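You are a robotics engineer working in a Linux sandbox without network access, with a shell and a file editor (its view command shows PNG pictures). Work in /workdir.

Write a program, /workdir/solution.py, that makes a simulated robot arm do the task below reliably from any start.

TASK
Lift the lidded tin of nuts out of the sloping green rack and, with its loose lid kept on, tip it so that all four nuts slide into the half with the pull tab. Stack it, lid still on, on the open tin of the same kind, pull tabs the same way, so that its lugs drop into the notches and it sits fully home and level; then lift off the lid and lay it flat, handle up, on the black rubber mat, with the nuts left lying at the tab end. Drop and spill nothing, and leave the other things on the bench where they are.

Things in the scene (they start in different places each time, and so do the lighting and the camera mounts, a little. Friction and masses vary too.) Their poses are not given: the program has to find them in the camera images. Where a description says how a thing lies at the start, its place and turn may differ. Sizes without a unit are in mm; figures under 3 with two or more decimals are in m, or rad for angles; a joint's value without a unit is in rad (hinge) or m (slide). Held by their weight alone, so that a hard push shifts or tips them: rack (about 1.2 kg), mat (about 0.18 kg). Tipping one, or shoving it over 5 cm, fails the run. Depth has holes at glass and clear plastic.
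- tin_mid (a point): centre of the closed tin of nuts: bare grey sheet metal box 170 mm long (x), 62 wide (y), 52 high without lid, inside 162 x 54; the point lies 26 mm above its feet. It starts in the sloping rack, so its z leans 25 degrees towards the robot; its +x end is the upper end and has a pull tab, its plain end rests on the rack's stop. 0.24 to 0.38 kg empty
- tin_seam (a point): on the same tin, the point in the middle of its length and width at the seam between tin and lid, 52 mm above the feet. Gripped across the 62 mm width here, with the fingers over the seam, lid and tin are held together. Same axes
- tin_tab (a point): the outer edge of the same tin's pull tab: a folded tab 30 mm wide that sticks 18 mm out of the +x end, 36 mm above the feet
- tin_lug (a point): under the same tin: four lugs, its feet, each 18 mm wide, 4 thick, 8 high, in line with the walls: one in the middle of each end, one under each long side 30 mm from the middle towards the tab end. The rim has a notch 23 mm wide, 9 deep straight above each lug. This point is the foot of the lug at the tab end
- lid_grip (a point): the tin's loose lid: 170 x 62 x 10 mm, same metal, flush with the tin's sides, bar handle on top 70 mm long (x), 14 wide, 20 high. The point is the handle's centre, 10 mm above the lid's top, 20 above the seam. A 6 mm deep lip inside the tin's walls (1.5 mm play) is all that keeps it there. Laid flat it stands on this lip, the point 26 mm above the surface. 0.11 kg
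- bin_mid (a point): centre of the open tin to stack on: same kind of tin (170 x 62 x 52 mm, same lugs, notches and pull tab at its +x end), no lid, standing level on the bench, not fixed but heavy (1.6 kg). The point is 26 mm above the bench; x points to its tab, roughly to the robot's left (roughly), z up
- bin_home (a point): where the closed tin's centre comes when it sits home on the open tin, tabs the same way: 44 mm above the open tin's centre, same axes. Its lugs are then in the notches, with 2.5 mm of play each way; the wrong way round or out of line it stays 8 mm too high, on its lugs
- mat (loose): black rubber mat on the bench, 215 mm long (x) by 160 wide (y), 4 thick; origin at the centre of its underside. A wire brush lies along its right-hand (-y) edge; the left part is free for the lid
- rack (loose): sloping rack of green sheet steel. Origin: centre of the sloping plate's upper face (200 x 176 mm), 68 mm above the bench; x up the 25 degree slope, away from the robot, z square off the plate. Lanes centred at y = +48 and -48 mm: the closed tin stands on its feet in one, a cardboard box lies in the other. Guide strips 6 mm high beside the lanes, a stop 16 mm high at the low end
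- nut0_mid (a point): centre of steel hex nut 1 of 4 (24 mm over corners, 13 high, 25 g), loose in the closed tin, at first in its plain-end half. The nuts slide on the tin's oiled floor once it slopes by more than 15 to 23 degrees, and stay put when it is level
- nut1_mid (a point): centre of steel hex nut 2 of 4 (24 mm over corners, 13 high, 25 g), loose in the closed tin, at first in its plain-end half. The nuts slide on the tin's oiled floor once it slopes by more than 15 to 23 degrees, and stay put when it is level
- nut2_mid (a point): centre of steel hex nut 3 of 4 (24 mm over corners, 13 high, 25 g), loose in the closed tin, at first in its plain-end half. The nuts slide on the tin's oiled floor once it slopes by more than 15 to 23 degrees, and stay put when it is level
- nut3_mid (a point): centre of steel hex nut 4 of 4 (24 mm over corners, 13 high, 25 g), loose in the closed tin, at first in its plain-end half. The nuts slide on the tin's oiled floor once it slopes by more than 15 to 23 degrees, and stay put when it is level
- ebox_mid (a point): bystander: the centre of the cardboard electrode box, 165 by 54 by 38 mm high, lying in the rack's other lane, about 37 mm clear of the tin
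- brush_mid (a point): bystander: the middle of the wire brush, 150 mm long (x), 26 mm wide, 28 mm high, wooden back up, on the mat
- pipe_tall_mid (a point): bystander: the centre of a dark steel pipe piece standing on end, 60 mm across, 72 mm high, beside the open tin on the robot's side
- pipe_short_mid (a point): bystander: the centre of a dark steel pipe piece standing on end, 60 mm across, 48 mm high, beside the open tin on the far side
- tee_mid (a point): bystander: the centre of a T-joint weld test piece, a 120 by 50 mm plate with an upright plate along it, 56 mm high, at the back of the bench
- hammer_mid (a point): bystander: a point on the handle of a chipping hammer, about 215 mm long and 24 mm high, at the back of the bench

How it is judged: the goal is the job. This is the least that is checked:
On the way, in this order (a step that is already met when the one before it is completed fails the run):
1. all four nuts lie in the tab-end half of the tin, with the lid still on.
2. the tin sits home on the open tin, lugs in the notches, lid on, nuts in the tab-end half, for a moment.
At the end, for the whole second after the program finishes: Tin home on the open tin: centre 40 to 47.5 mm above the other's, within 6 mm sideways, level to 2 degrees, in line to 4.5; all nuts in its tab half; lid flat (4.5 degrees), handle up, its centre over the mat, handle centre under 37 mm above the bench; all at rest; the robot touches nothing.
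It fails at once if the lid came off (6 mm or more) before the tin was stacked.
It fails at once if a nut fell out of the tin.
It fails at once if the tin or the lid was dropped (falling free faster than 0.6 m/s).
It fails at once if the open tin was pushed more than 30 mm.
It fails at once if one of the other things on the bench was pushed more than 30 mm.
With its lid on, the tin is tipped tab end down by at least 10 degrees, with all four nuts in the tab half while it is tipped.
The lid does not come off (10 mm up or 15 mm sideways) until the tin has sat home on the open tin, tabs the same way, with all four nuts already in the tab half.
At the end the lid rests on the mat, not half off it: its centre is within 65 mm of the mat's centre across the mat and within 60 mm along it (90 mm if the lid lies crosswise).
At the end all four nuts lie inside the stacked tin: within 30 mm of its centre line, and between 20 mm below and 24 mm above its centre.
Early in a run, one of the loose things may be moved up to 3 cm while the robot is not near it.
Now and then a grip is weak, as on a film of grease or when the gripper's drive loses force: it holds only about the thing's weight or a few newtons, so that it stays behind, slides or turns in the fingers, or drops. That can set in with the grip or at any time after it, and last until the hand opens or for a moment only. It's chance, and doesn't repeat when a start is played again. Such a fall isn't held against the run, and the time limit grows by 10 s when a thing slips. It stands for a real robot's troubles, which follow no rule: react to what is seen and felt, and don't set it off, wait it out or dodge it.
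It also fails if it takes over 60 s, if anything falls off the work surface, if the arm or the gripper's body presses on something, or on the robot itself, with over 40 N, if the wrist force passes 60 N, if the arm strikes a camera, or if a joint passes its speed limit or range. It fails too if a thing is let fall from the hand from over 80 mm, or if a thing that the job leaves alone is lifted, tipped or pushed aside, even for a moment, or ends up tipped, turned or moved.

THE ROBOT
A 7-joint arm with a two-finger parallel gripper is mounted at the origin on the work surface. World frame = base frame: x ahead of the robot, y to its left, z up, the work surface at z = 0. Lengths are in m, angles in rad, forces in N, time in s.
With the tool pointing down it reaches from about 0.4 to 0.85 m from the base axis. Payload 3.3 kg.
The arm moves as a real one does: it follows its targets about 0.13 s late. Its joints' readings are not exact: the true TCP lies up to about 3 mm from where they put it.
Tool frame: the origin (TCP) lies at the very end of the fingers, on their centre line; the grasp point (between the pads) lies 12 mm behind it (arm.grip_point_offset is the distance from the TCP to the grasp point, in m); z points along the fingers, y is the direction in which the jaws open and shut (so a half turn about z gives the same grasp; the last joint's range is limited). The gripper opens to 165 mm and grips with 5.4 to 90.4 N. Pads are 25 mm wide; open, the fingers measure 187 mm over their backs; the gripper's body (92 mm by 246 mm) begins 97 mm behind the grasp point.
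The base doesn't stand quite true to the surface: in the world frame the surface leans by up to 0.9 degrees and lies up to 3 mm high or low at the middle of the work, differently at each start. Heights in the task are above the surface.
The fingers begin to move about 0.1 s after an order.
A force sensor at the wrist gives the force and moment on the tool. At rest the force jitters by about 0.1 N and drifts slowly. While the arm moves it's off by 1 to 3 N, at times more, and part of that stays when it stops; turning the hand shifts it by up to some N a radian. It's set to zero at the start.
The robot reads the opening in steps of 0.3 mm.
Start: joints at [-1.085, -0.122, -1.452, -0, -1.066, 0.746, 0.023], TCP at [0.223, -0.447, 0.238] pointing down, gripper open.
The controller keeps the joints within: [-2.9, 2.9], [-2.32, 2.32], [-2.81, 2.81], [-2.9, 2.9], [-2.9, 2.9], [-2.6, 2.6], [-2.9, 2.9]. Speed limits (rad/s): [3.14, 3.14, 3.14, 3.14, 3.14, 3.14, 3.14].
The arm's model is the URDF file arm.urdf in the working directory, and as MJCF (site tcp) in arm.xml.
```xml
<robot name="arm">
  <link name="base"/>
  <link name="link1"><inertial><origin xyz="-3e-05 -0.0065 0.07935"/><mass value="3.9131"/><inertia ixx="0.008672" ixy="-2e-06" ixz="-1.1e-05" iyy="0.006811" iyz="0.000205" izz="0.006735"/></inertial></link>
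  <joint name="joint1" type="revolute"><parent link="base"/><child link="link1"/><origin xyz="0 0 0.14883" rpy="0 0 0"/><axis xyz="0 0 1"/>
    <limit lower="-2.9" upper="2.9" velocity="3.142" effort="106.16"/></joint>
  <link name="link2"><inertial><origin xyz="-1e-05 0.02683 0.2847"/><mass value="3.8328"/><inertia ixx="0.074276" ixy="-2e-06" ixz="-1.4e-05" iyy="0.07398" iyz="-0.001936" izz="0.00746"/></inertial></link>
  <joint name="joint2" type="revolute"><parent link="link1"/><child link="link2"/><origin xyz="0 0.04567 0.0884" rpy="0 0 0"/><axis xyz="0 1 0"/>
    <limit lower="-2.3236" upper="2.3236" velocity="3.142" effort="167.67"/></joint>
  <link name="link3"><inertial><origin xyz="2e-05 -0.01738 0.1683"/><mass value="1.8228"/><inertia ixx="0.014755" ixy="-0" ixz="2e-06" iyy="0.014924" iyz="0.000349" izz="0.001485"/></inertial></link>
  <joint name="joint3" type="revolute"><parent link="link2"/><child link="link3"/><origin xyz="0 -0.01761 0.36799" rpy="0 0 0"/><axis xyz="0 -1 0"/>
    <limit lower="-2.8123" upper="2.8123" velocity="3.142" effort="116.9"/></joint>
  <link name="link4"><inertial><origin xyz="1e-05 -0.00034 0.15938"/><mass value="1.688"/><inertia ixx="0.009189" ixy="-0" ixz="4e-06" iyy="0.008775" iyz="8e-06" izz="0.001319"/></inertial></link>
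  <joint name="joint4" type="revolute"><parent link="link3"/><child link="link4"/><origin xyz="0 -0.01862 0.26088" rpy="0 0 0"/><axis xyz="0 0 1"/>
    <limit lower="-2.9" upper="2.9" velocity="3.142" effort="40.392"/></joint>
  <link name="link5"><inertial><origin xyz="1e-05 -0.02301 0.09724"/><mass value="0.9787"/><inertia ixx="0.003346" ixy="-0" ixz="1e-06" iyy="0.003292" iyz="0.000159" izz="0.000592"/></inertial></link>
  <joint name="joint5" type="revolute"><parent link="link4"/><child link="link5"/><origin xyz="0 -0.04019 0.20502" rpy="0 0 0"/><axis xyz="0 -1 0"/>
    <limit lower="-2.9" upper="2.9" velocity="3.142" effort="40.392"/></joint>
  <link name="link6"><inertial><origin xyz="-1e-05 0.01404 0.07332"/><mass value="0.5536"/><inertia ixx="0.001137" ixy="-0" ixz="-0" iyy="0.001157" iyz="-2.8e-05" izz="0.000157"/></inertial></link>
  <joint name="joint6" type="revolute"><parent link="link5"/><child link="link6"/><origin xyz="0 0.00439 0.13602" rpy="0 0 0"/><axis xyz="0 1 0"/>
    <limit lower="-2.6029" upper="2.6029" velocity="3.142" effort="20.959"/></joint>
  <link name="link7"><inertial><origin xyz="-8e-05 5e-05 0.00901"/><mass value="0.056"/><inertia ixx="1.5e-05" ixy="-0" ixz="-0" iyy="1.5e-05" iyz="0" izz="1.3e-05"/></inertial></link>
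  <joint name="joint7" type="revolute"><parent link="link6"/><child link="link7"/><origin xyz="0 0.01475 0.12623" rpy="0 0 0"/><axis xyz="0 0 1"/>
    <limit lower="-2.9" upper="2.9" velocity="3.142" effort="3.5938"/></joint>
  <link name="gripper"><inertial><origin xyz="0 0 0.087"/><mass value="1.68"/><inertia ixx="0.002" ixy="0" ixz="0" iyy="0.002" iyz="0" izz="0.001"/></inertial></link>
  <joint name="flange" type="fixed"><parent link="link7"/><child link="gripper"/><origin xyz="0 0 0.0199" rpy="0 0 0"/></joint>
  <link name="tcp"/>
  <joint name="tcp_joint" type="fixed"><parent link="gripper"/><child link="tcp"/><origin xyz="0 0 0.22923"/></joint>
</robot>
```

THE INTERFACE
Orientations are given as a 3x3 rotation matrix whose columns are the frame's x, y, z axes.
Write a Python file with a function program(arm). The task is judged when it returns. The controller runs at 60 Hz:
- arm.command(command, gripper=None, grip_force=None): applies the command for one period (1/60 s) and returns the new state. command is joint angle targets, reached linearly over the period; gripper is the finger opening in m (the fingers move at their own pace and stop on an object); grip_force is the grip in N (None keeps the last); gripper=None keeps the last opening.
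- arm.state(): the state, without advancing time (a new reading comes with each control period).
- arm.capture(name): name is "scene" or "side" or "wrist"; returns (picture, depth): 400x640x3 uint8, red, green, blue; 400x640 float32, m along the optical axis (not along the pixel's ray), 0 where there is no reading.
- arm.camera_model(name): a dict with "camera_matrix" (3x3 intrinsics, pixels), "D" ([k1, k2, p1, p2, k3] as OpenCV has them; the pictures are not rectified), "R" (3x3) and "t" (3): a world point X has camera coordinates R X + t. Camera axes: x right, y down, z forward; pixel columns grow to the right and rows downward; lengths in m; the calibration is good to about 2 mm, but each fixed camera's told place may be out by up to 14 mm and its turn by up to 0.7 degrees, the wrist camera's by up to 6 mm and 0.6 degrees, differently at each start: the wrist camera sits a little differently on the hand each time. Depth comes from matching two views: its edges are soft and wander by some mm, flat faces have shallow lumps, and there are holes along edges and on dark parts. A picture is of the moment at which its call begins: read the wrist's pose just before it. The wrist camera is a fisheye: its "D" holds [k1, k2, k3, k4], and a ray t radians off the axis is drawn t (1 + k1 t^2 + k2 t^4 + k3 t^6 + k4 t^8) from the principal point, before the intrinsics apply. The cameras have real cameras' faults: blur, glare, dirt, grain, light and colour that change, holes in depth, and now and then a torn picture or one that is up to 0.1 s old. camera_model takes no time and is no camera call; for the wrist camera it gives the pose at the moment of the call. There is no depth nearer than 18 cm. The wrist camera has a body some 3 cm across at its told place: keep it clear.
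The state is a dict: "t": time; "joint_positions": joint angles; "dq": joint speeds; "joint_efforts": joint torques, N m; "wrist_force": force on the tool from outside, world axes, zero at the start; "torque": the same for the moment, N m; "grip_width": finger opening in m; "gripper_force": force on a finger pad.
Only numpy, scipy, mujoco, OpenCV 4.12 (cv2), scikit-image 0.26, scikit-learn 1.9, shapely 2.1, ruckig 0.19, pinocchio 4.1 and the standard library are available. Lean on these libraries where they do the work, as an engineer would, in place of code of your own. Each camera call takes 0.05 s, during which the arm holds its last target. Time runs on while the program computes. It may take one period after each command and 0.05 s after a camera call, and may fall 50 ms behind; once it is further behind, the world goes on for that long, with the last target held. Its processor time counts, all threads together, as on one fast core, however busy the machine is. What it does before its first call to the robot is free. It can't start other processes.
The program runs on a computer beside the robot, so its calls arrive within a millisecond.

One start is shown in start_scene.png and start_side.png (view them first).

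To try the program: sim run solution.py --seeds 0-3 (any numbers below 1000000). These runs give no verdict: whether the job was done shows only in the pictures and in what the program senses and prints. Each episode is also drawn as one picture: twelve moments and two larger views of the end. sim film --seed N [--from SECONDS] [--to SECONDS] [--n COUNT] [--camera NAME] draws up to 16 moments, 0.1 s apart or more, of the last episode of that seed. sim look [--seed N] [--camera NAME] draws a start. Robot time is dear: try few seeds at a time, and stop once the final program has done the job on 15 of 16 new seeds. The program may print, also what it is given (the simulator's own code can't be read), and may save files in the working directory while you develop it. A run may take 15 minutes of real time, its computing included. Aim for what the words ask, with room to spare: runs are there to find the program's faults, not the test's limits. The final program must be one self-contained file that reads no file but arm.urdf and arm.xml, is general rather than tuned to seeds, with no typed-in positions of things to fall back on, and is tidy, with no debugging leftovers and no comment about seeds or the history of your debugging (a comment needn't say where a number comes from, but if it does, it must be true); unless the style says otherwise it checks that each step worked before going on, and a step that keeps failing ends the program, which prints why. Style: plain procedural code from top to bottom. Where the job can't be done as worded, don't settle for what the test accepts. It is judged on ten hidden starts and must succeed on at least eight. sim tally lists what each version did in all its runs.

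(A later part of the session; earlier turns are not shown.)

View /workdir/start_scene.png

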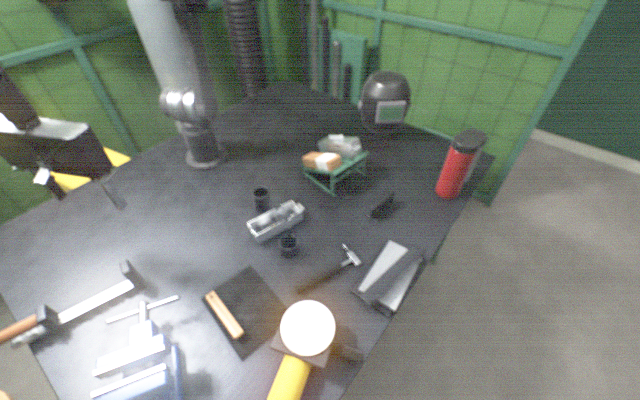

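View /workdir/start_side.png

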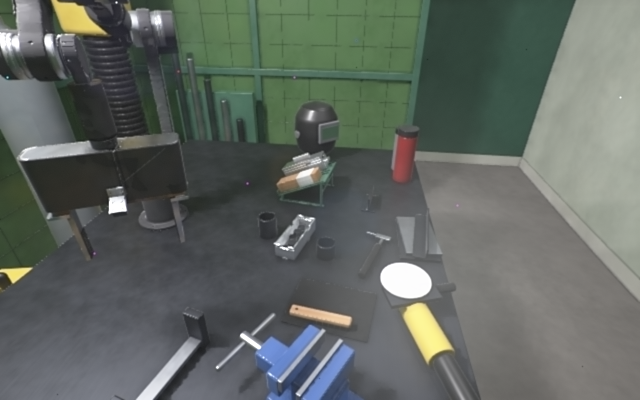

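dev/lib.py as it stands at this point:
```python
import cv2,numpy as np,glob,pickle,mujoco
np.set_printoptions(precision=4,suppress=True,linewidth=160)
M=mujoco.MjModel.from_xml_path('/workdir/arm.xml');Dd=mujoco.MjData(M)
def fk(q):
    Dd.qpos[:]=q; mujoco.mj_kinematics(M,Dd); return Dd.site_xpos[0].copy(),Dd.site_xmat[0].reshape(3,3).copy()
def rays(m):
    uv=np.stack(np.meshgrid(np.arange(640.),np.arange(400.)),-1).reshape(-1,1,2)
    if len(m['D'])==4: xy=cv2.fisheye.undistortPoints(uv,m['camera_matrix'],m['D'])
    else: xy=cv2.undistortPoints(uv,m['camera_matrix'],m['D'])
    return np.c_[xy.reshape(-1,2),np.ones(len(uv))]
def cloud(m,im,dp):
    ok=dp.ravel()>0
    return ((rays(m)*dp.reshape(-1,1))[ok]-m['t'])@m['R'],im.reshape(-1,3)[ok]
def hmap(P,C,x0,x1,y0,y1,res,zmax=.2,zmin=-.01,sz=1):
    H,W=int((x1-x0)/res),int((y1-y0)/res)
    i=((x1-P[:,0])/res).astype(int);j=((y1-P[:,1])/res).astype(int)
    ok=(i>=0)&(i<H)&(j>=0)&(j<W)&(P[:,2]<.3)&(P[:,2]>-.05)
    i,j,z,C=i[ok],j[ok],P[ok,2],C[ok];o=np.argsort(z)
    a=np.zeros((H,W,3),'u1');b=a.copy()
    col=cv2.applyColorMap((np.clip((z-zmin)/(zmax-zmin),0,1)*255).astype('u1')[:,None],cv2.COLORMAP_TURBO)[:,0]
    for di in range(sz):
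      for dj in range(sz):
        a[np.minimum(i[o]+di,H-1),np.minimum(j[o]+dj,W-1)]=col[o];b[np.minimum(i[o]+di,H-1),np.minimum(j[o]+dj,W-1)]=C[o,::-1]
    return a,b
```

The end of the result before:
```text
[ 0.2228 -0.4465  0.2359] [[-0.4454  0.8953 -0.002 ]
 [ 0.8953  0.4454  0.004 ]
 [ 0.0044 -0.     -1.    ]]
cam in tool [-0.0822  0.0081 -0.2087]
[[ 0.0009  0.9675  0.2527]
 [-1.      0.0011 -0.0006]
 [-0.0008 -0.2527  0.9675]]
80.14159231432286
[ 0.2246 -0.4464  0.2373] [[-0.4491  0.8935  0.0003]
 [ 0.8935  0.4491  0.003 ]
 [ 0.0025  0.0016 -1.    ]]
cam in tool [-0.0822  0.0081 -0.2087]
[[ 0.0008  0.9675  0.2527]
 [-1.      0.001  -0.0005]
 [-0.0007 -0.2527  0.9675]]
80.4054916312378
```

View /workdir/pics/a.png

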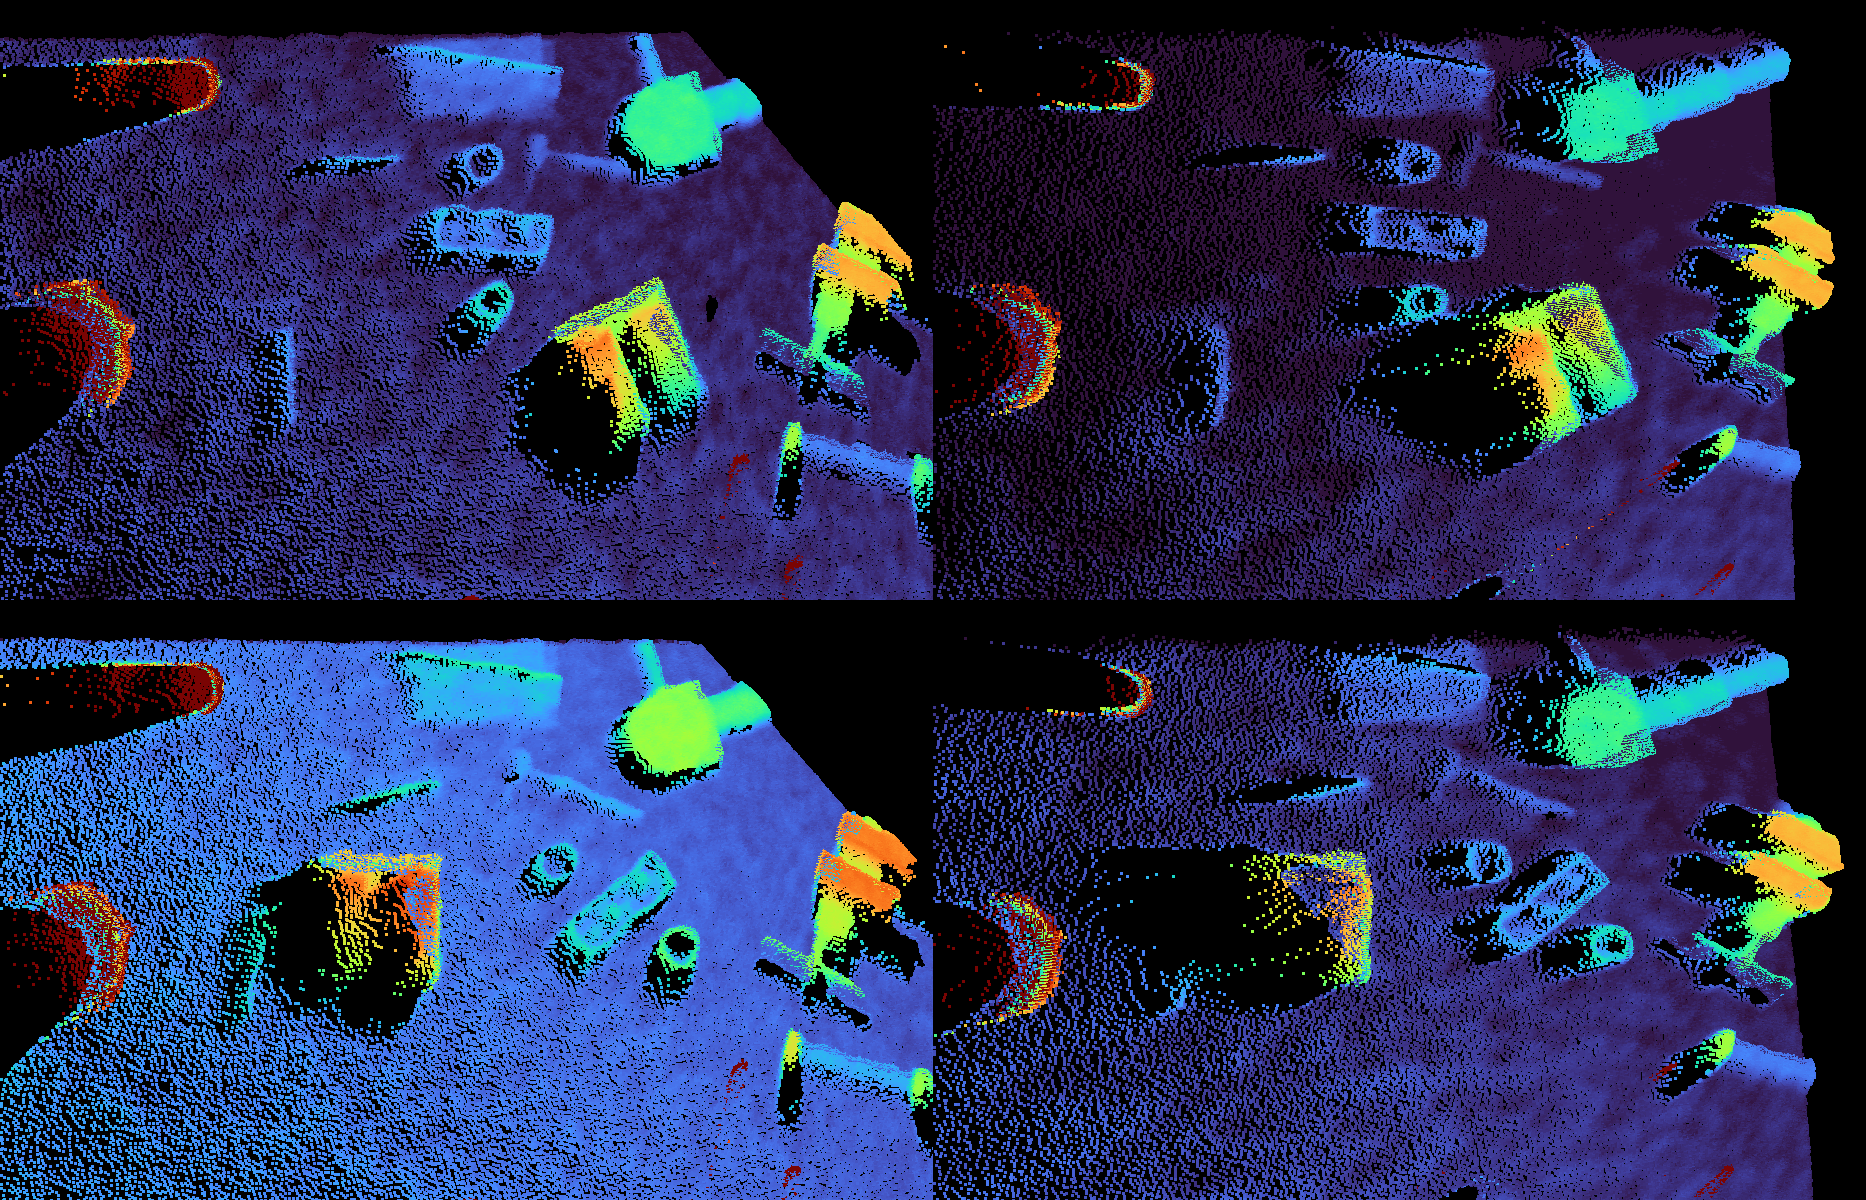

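```bash
cd /workdir; cat > dev/p1.py <<'E'
import numpy as np, pickle, time, mujoco
from scipy.spatial.transform import Rotation as Rot
M=mujoco.MjModel.from_xml_path('arm.xml');D=mujoco.MjData(M)
QN=np.array([0,0.1,-1.3,0,-1.0,0.75,0])
def fk(q):
    D.qpos[:]=q; mujoco.mj_kinematics(M,D); return D.site_xpos[0].copy(),D.site_xmat[0].reshape(3,3).copy()
def ik(p,R,q,n=60):
    q=q.copy();J=np.zeros((6,7))
    for i in range(n):
        pp,RR=fk(q);mujoco.mj_comPos(M,D);mujoco.mj_jacSite(M,D,J[:3],J[3:],0)
        e=np.r_[p-pp,Rot.from_matrix(R@RR.T).as_rotvec()]
        A=np.vstack([J,[0,0,0,0,1,1,0]]);e=np.r_[e,-0.32-q[4]-q[5]]
        d=np.linalg.solve(A.T@A+1e-6*np.eye(7),A.T@e);q+=d*min(1,.3/np.abs(d).max())
    return q
def down(yaw):
    c,s=np.cos(yaw),np.sin(yaw)
    return np.array([[-c,-s,0],[-s,c,0],[0,0,-1.]])
def program(arm):
    np.set_printoptions(precision=4,suppress=True)
    out=[];log=[]
    def snap(n):
        s=arm.state();m=arm.camera_model(n);out.append((n,s,m)+tuple(arm.capture(n)))
    snap('scene');snap('side')
    q=arm.state()['joint_positions'].copy()
    for az,r,z,yw in [(-.45,.48,.24,0),(0,.42,.30,0),(0.1,.5,.2,0),(0.1,.5,.2,1.57),(0.1,.5,.2,-1.57),(.6,.48,.24,0)]:
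        q1=ik(np.array([r*np.cos(az),r*np.sin(az),z]),down(az+yw),q);print(q1)
        n=int(60*max(.8,np.abs(q1-q).max()/1.1))
        for k in range(1,n+1):
            u=k/n;qq=q+(q1-q)*u**3*(10-15*u+6*u*u);log.append((qq,arm.command(qq)))
        q=q1
        for k in range(30):log.append((q,arm.command(q)))
        snap('wrist');snap('wrist')
    f='/workdir/data/p1_%d.pkl'%time.time_ns();print(f)
    pickle.dump((out,log),open(f,'wb'))
E
sim run dev/p1.py --seeds 0-3
```

```text
seed 0: ran (13.08 s)
  peaks (forces smoothed over 0.04 s; joint_speed as a share of its limit): {'wrist_N': 4.58, 'joint_speed': 0.65}
  printed:
    [-0.4258 -0.1757 -1.4964 -0.     -1.0704  0.7504  0.0242]
    [ 0.0276 -0.3032 -1.4787 -0.     -1.1431  0.8231  0.0276]
    [ 0.1232 -0.1312 -1.5368 -0.     -1.028   0.708   0.0232]
    [ 0.1232 -0.1312 -1.5368 -0.     -1.028   0.708  -1.5468]
    [ 0.1232 -0.1312 -1.5368 -0.     -1.028   0.708   1.5932]
    [ 0.6242 -0.1757 -1.4964  0.     -1.0704  0.7504  0.0242]
    /workdir/data/p1_1799220110499874184.pkl
seed 1: ran (13.08 s)
  peaks (forces smoothed over 0.04 s; joint_speed as a share of its limit): {'wrist_N': 4.43, 'joint_speed': 0.65}
  printed:
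    [-0.4258 -0.1757 -1.4964 -0.     -1.0704  0.7504  0.0242]
    [ 0.0276 -0.3032 -1.4787  0.     -1.1431  0.8231  0.0276]
    [ 0.1232 -0.1312 -1.5368 -0.     -1.028   0.708   0.0232]
    [ 0.1232 -0.1312 -1.5368 -0.     -1.028   0.708  -1.5468]
    [ 0.1232 -0.1312 -1.5368 -0.     -1.028   0.708   1.5932]
    [ 0.6242 -0.1757 -1.4964  0.     -1.0704  0.7504  0.0242]
    /workdir/data/p1_1799220111401903558.pkl
seed 2: ran (13.08 s)
  peaks (forces smoothed over 0.04 s; joint_speed as a share of its limit): {'wrist_N': 4.59, 'joint_speed': 0.65}
  printed:
    [-0.4258 -0.1757 -1.4964 -0.     -1.0704  0.7504  0.0242]
    [ 0.0276 -0.3032 -1.4787 -0.     -1.1431  0.8231  0.0276]
    [ 0.1232 -0.1312 -1.5368  0.     -1.028   0.708   0.0232]
    [ 0.1232 -0.1312 -1.5368  0.     -1.028   0.708  -1.5468]
    [ 0.1232 -0.1312 -1.5368 -0.     -1.028   0.708   1.5932]
    [ 0.6242 -0.1757 -1.4964 -0.     -1.0704  0.7504  0.0242]
    /workdir/data/p1_1799220111425449433.pkl
seed 3: ran (13.08 s)
  peaks (forces smoothed over 0.04 s; joint_speed as a share of its limit): {'wrist_N': 4.43, 'joint_speed': 0.65}
  printed:
    [-0.4258 -0.1757 -1.4964 -0.     -1.0704  0.7504  0.0242]
    [ 0.0276 -0.3032 -1.4787  0.     -1.1431  0.8231  0.0276]
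    [ 0.1232 -0.1312 -1.5368 -0.     -1.028   0.708   0.0232]
    [ 0.1232 -0.1312 -1.5368 -0.     -1.028   0.708  -1.5468]
    [ 0.1232 -0.1312 -1.5368 -0.     -1.028   0.708   1.5932]
    [ 0.6242 -0.1757 -1.4964  0.     -1.0704  0.7504  0.0242]
    /workdir/data/p1_1799220111482197918.pkl
seed 0 drawn, picture: /workdir/pics/film_6_0.png
seed 1 drawn, picture: /workdir/pics/film_6_1.png
seed 2 drawn, picture: /workdir/pics/film_6_2.png
seed 3 drawn, picture: /workdir/pics/film_6_3.png
4 run
```

```bash
cd /workdir; cat > dev/v2.py <<'E'
from lib import *
rows=[];rows2=[]
for f in sorted(glob.glob('data/p1_*')):
    out,log=pickle.load(open(f,'rb'))
    r=[];r2=[]
    for k in (2,4,12):
        n,s,m,im,dp=out[k]
        P,C=cloud(m,im,dp); r.append(hmap(P,C,0.2,1.0,-.64,.64,.002,sz=2)[0]); r2.append(im[:,:,::-1])
    rows.append(np.hstack(r));rows2.append(np.hstack(r2))
cv2.imwrite('pics/a.png',np.vstack(rows));cv2.imwrite('pics/b.png',np.vstack(rows2))
for qq,s in log[::10]: print('%.2f'%s['t'],(qq-s['joint_positions'])*1000,s['wrist_force'],s['torque'])
E
python3 dev/v2.py
```

View /workdir/pics/a.png

View /workdir/pics/b.png

```text
0.12 [ 0.0135  0.0152 -0.0212  0.0482 -0.013  -0.0012 -0.0154] [-0.2071 -0.0315 -0.0376] [-0.0099  0.0028 -0.0024]
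0.28 [48.2567 -4.633  -3.634   4.023  -0.2247  0.5075 -1.8325] [-2.766  -1.2134 -1.1358] [-0.1221  0.2331 -0.068 ]
0.45 [146.8659 -15.2082 -13.6046   6.004   -1.2773   2.577   -1.5968] [-3.6144 -3.9349 -0.6989] [-0.2902  0.2562 -0.0256]
0.62 [176.1043 -18.493  -16.2496   2.0227  -2.2452   5.1551  -1.2284] [ 0.0432 -1.4846  2.2205] [-0.1604 -0.1165  0.0106]
0.78 [ 98.2947 -11.9635 -11.4938  -1.2737  -1.3262   4.1884   2.6285] [ 1.3317  3.0042 -2.9791] [ 0.2807 -0.2482  0.0105]
0.95 [13.506  -4.3021 -5.8384 -1.8113 -0.1815  2.5763  2.6653] [ 0.9751  2.7009 -0.5278] [ 0.2288 -0.1142  0.0223]
1.12 [ 0.3747 -2.0362 -2.7733 -0.1414 -0.004   1.2236  1.2157] [ 0.0622  0.1158 -0.9024] [ 0.0015 -0.0004 -0.0088]
1.28 [ 0.3683 -0.8543 -1.0399  0.3477  0.0107  0.5714  0.6051] [-0.2987 -0.1677 -0.5775] [-0.0006  0.0111 -0.001 ]
1.55 [ 1.3524 -0.3723 -0.106   0.3404 -0.0777  0.3016  0.1948] [-0.2055 -0.3629 -0.4163] [-0.0091  0.0049  0.0073]
1.72 [ 48.9908 -12.752    2.1947   4.9089  -7.0942   7.3622  -3.5736] [-0.7574 -4.598   0.5631] [-0.3894  0.1051 -0.0374]
1.88 [112.3962 -31.0202   8.0445   2.6907 -17.5248  17.7869  -2.3357] [-0.7233 -4.773  -3.9845] [-0.2812 -0.0232 -0.0041]
2.05 [116.2821 -32.3308   9.0713   0.9331 -18.7953  18.752   -2.1999] [-2.3014  0.1418 -0.3256] [-0.0171 -0.0559  0.0072]
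2.22 [ 53.0962 -14.3223   6.0303  -1.1836  -8.9263   8.5133   1.2458] [-0.7707  2.5698  1.1813] [0.2567 0.0102 0.0714]
2.38 [ 5.4189 -0.7477  3.7632 -1.1364 -0.9467 -2.6402  0.6281] [-1.4332  1.3127  0.5943] [0.1009 0.0203 0.0134]
2.55 [ 0.4243  0.1053  2.0333 -0.4331 -0.0312  1.0076  0.2589] [-1.293  -0.2052 -0.042 ] [-0.0023  0.0382  0.0045]
2.72 [ 0.4816  0.0445  0.7763 -0.089  -0.0222  1.3107  0.0971] [-0.8543 -0.0129 -0.6422] [-0.0112 -0.0034  0.0179]
2.98 [ 1.3575  1.7218 -0.397  -0.0149  1.1085 -0.7313  0.0246] [-0.8394 -0.3157 -0.435 ] [-0.0142  0.0039  0.0261]
3.15 [ 15.5497  24.4171 -10.224    0.2069  17.5146 -21.2306  -0.8157] [-4.1708  0.095   1.0402] [-0.0157  0.2585  0.0108]
3.32 [ 26.6213  45.2224 -18.0917   1.1708  29.6383 -31.3416  -1.8218] [ 0.1405 -2.0256  0.985 ] [-0.0406  0.042   0.0047]
3.48 [ 23.7529  40.0442 -15.5643   1.1188  26.6924 -23.8272  -2.3972] [0.5056 0.8894 0.2563] [ 0.0057 -0.1394 -0.0034]
3.65 [ 5.9014 14.1251 -5.9785 -0.1519 10.3415 -8.2225  0.171 ] [ 0.6406  1.6191 -1.2307] [ 0.2358 -0.0731 -0.008 ]
3.82 [-0.7169  1.2577 -1.1535 -0.0182  1.4773 -0.5965  0.7449] [-0.0024  0.3967 -0.4745] [ 0.008  -0.0198  0.0086]
3.98 [-0.7784  0.7158 -0.8432 -0.0287  0.2802  0.0924  0.532 ] [-0.846   0.0752 -0.3512] [ 0.001   0.008  -0.0069]
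4.15 [-0.7393  0.6588 -0.4302 -0.0003  0.1152  0.117   0.2646] [-0.7187  0.0477 -0.4388] [-0.0065  0.0108  0.0041]
4.42 [-0.7334  0.184  -0.0672 -0.0167  0.0068  0.1063 -7.5993] [-1.0496  0.0502 -0.2675] [ 0.0145  0.0063 -0.0022]
4.58 [ -0.4637   0.0317  -0.0517  -0.0236   0.007    0.1054 -64.037 ] [-0.7819  0.0104  0.0961] [-0.0062  0.0002 -0.0161]
4.75 [  -0.2794   -0.0198   -0.0136   -0.021    -0.0233    0.0512 -147.6006] [-0.4883  0.0574 -0.6096] [-0.0295 -0.0028 -0.0103]
4.92 [  -0.2222   -0.028    -0.0154    0.0072    0.0187    0.0823 -218.3898] [-1.0206  0.2747 -1.378 ] [-0.0258  0.001  -0.0102]
5.08 [  -0.2656    0.0052   -0.0105   -0.0859    0.0086    0.0918 -247.762 ] [-0.3533 -1.4007 -0.1297] [-0.017  -0.0001  0.0107]
5.25 [  -0.2337    0.0055    0.0022   -0.027     0.0269    0.1189 -221.3506] [-0.5064 -2.4272  0.136 ] [-0.0265 -0.0047  0.0409]
5.42 [  -0.2357    0.0029   -0.0073   -0.0336   -0.0067    0.0652 -154.718 ] [-1.0048 -0.1691  0.2305] [-0.0149 -0.006   0.0259]
5.58 [ -0.2424  -0.0081  -0.0403   0.0128  -0.0138   0.0677 -69.9615] [-0.7297 -0.7958 -0.4562] [-0.0284 -0.018   0.0186]
5.75 [ -0.2724   0.0501  -0.0112  -0.0097   0.0104   0.0598 -11.9607] [-0.5968 -0.6543  0.091 ] [-0.0279 -0.0128  0.0038]
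5.92 [-0.1956  0.004  -0.0212 -0.0122  0.032   0.1004 -0.801 ] [-1.0427 -0.7748 -0.4815] [-0.0172 -0.0033  0.0007]
6.08 [-0.0056 -0.0287 -0.0127 -0.0134  0.0023  0.0814  0.1944] [-0.9141 -0.8281 -0.5737] [-0.0273 -0.0189 -0.002 ]
6.35 [ 0.0185  0.0174  0.0012 -0.046   0.0069  0.1207  0.2061] [-0.809  -0.6558 -0.4818] [-0.0181 -0.0047 -0.0058]
6.52 [ 0.0342 -0.0041  0.0094 -0.0495  0.0287  0.0991  8.2396] [-1.0722 -0.8436 -0.3658] [-0.0133 -0.0091  0.0002]
6.68 [ 0.0162 -0.0184 -0.0293 -0.0415 -0.0043  0.143  32.7812] [-1.2403 -0.2656 -0.1282] [-0.03   -0.0001  0.0112]
6.85 [-0.0295 -0.0209 -0.0044 -0.0263 -0.0043  0.1009 70.1707] [-1.4606 -0.7353 -0.9418] [-0.0245 -0.0031  0.0022]
7.02 [  0.0384   0.0245  -0.0276  -0.0531   0.004    0.1061 113.6767] [-0.3524 -1.4083  0.0216] [-0.0178  0.0151  0.0002]
7.18 [  0.0248  -0.0007  -0.0147  -0.0338   0.0155   0.1127 157.0333] [-1.2687 -0.6199 -0.5204] [-0.0106  0.0011 -0.0041]
7.35 [  0.0174  -0.      -0.0146   0.0044   0.0213   0.0909 195.4107] [-1.447  -0.4222 -0.1886] [-0.0039  0.0082  0.0027]
7.52 [  0.017   -0.0101   0.0155  -0.0165   0.0255   0.1152 224.979 ] [ 0.2268 -0.105  -1.8057] [-0.0017 -0.0057  0.0079]
7.68 [  0.0594  -0.0126  -0.0357   0.0234   0.0324   0.0753 243.0553] [-2.1097 -0.9737 -0.5571] [ 0.0045 -0.0034  0.0026]
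7.85 [  0.0119  -0.0256  -0.0166  -0.0557   0.0058   0.08   248.0868] [-1.5564 -2.0727  0.3126] [-0.0033  0.0053 -0.0021]
8.02 [ -0.0177  -0.0361  -0.017   -0.0145   0.036    0.0693 237.0405] [-1.3916 -0.6395  0.8169] [-0.0198 -0.0048  0.0013]
8.18 [  0.0591   0.0024  -0.0534  -0.0376   0.0404   0.0995 214.9899] [-0.8171 -1.1279 -0.456 ] [ 0.0045 -0.0063  0.0011]
8.35 [  0.0163  -0.0129  -0.0362  -0.0457   0.0138   0.0684 182.8958] [ 0.4216 -0.1404  0.3044] [ 0.0047 -0.02   -0.013 ]
8.52 [  0.0057   0.0174  -0.0394  -0.0346   0.0352   0.0435 142.8404] [ 1.2844 -0.453  -0.0003] [-0.0035 -0.0064 -0.0097]
8.68 [ 0.0227 -0.004  -0.0091 -0.0347  0.0269  0.0852 98.9277] [ 0.2547 -0.3877  0.191 ] [ 0.0085 -0.0019 -0.023 ]
8.85 [ 0.0381 -0.0382  0.0352 -0.0537 -0.0195  0.0524 56.1647] [-0.2846 -0.1507 -0.5911] [-0.0137 -0.0034 -0.0131]
9.02 [ 0.0439  0.0051 -0.0178 -0.0106 -0.0015  0.0492 21.2285] [ 0.4674 -0.3435 -0.6576] [ 0.0097 -0.0171 -0.006 ]
9.18 [ 0.0276  0.007   0.0182 -0.0449 -0.0057  0.0619  2.7652] [-0.0217 -0.4535 -0.4636] [ 0.001  -0.0095 -0.0113]
9.35 [ 0.0145 -0.009  -0.0157  0.004   0.0625  0.1232 -0.4948] [-0.4169 -0.3196 -0.3386] [ 0.0035 -0.0246  0.009 ]
9.52 [ 0.0173  0.0048 -0.0115 -0.0076  0.0278  0.0962 -0.5213] [-0.3388 -0.3217 -0.4786] [-0.0044 -0.0105 -0.0044]
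9.78 [ 0.0512 -0.0072  0.0119 -0.0158  0.0376  0.0846 -0.5605] [-0.2921 -0.3579 -0.3483] [-0.0045 -0.0212 -0.007 ]
9.95 [  8.7994  -0.8205   0.703   -0.0323  -0.7554   0.815  -22.8576] [-0.1022 -0.5352 -0.0145] [-0.0135 -0.013  -0.0005]
10.12 [ 35.5305  -4.5408   4.1142   0.9623  -4.2294   3.6996 -93.877 ] [-0.793   0.3991 -1.0935] [ 0.0197 -0.0057 -0.025 ]
10.28 [  62.3927   -8.5231    9.2109    1.0607   -7.2611    6.0068 -176.8187] [ 0.682  -3.773  -0.1035] [-0.0848 -0.0307 -0.0181]
10.45 [  80.2098  -10.2985   10.8883    1.0068   -9.0172    7.7313 -233.4303] [-1.7234 -1.051  -1.7836] [-0.047  -0.0662  0.001 ]
10.62 [  82.2406  -10.3956   10.9807    0.9568   -9.3614    7.977  -242.1309] [-0.2592 -2.2426 -2.5653] [ 0.016  -0.0389  0.0064]
10.78 [  64.2465   -9.0418    9.736     0.0832   -8.206     6.8349 -196.2978] [-3.5582  4.1756 -1.861 ] [0.3061 0.1132 0.0207]
10.95 [  38.7942   -6.6627    7.6967    0.0636   -5.9476    4.4317 -118.2067] [-0.9068  1.1396 -0.7534] [0.0978 0.0489 0.0354]
11.12 [ 12.9055  -4.2333   5.637    0.1066  -3.7053   2.1645 -37.8406] [-1.0869  1.0246 -1.0136] [0.0671 0.0461 0.0155]
11.28 [ 1.816  -2.8338  3.8621  0.1568 -1.9444  0.8882 -2.9342] [-1.3826 -0.2524 -1.1462] [0.0067 0.0166 0.0124]
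11.45 [ 0.8341 -1.3     1.6356  0.1734 -0.847   0.4039  0.6641] [-1.4544 -0.0084 -0.6774] [-0.0006  0.0157 -0.0048]
11.62 [ 2.2022 -0.4212  0.5217  0.1984 -0.3629  0.1604  0.7546] [-1.0583 -0.1642 -0.643 ] [0.0079 0.001  0.0005]
```

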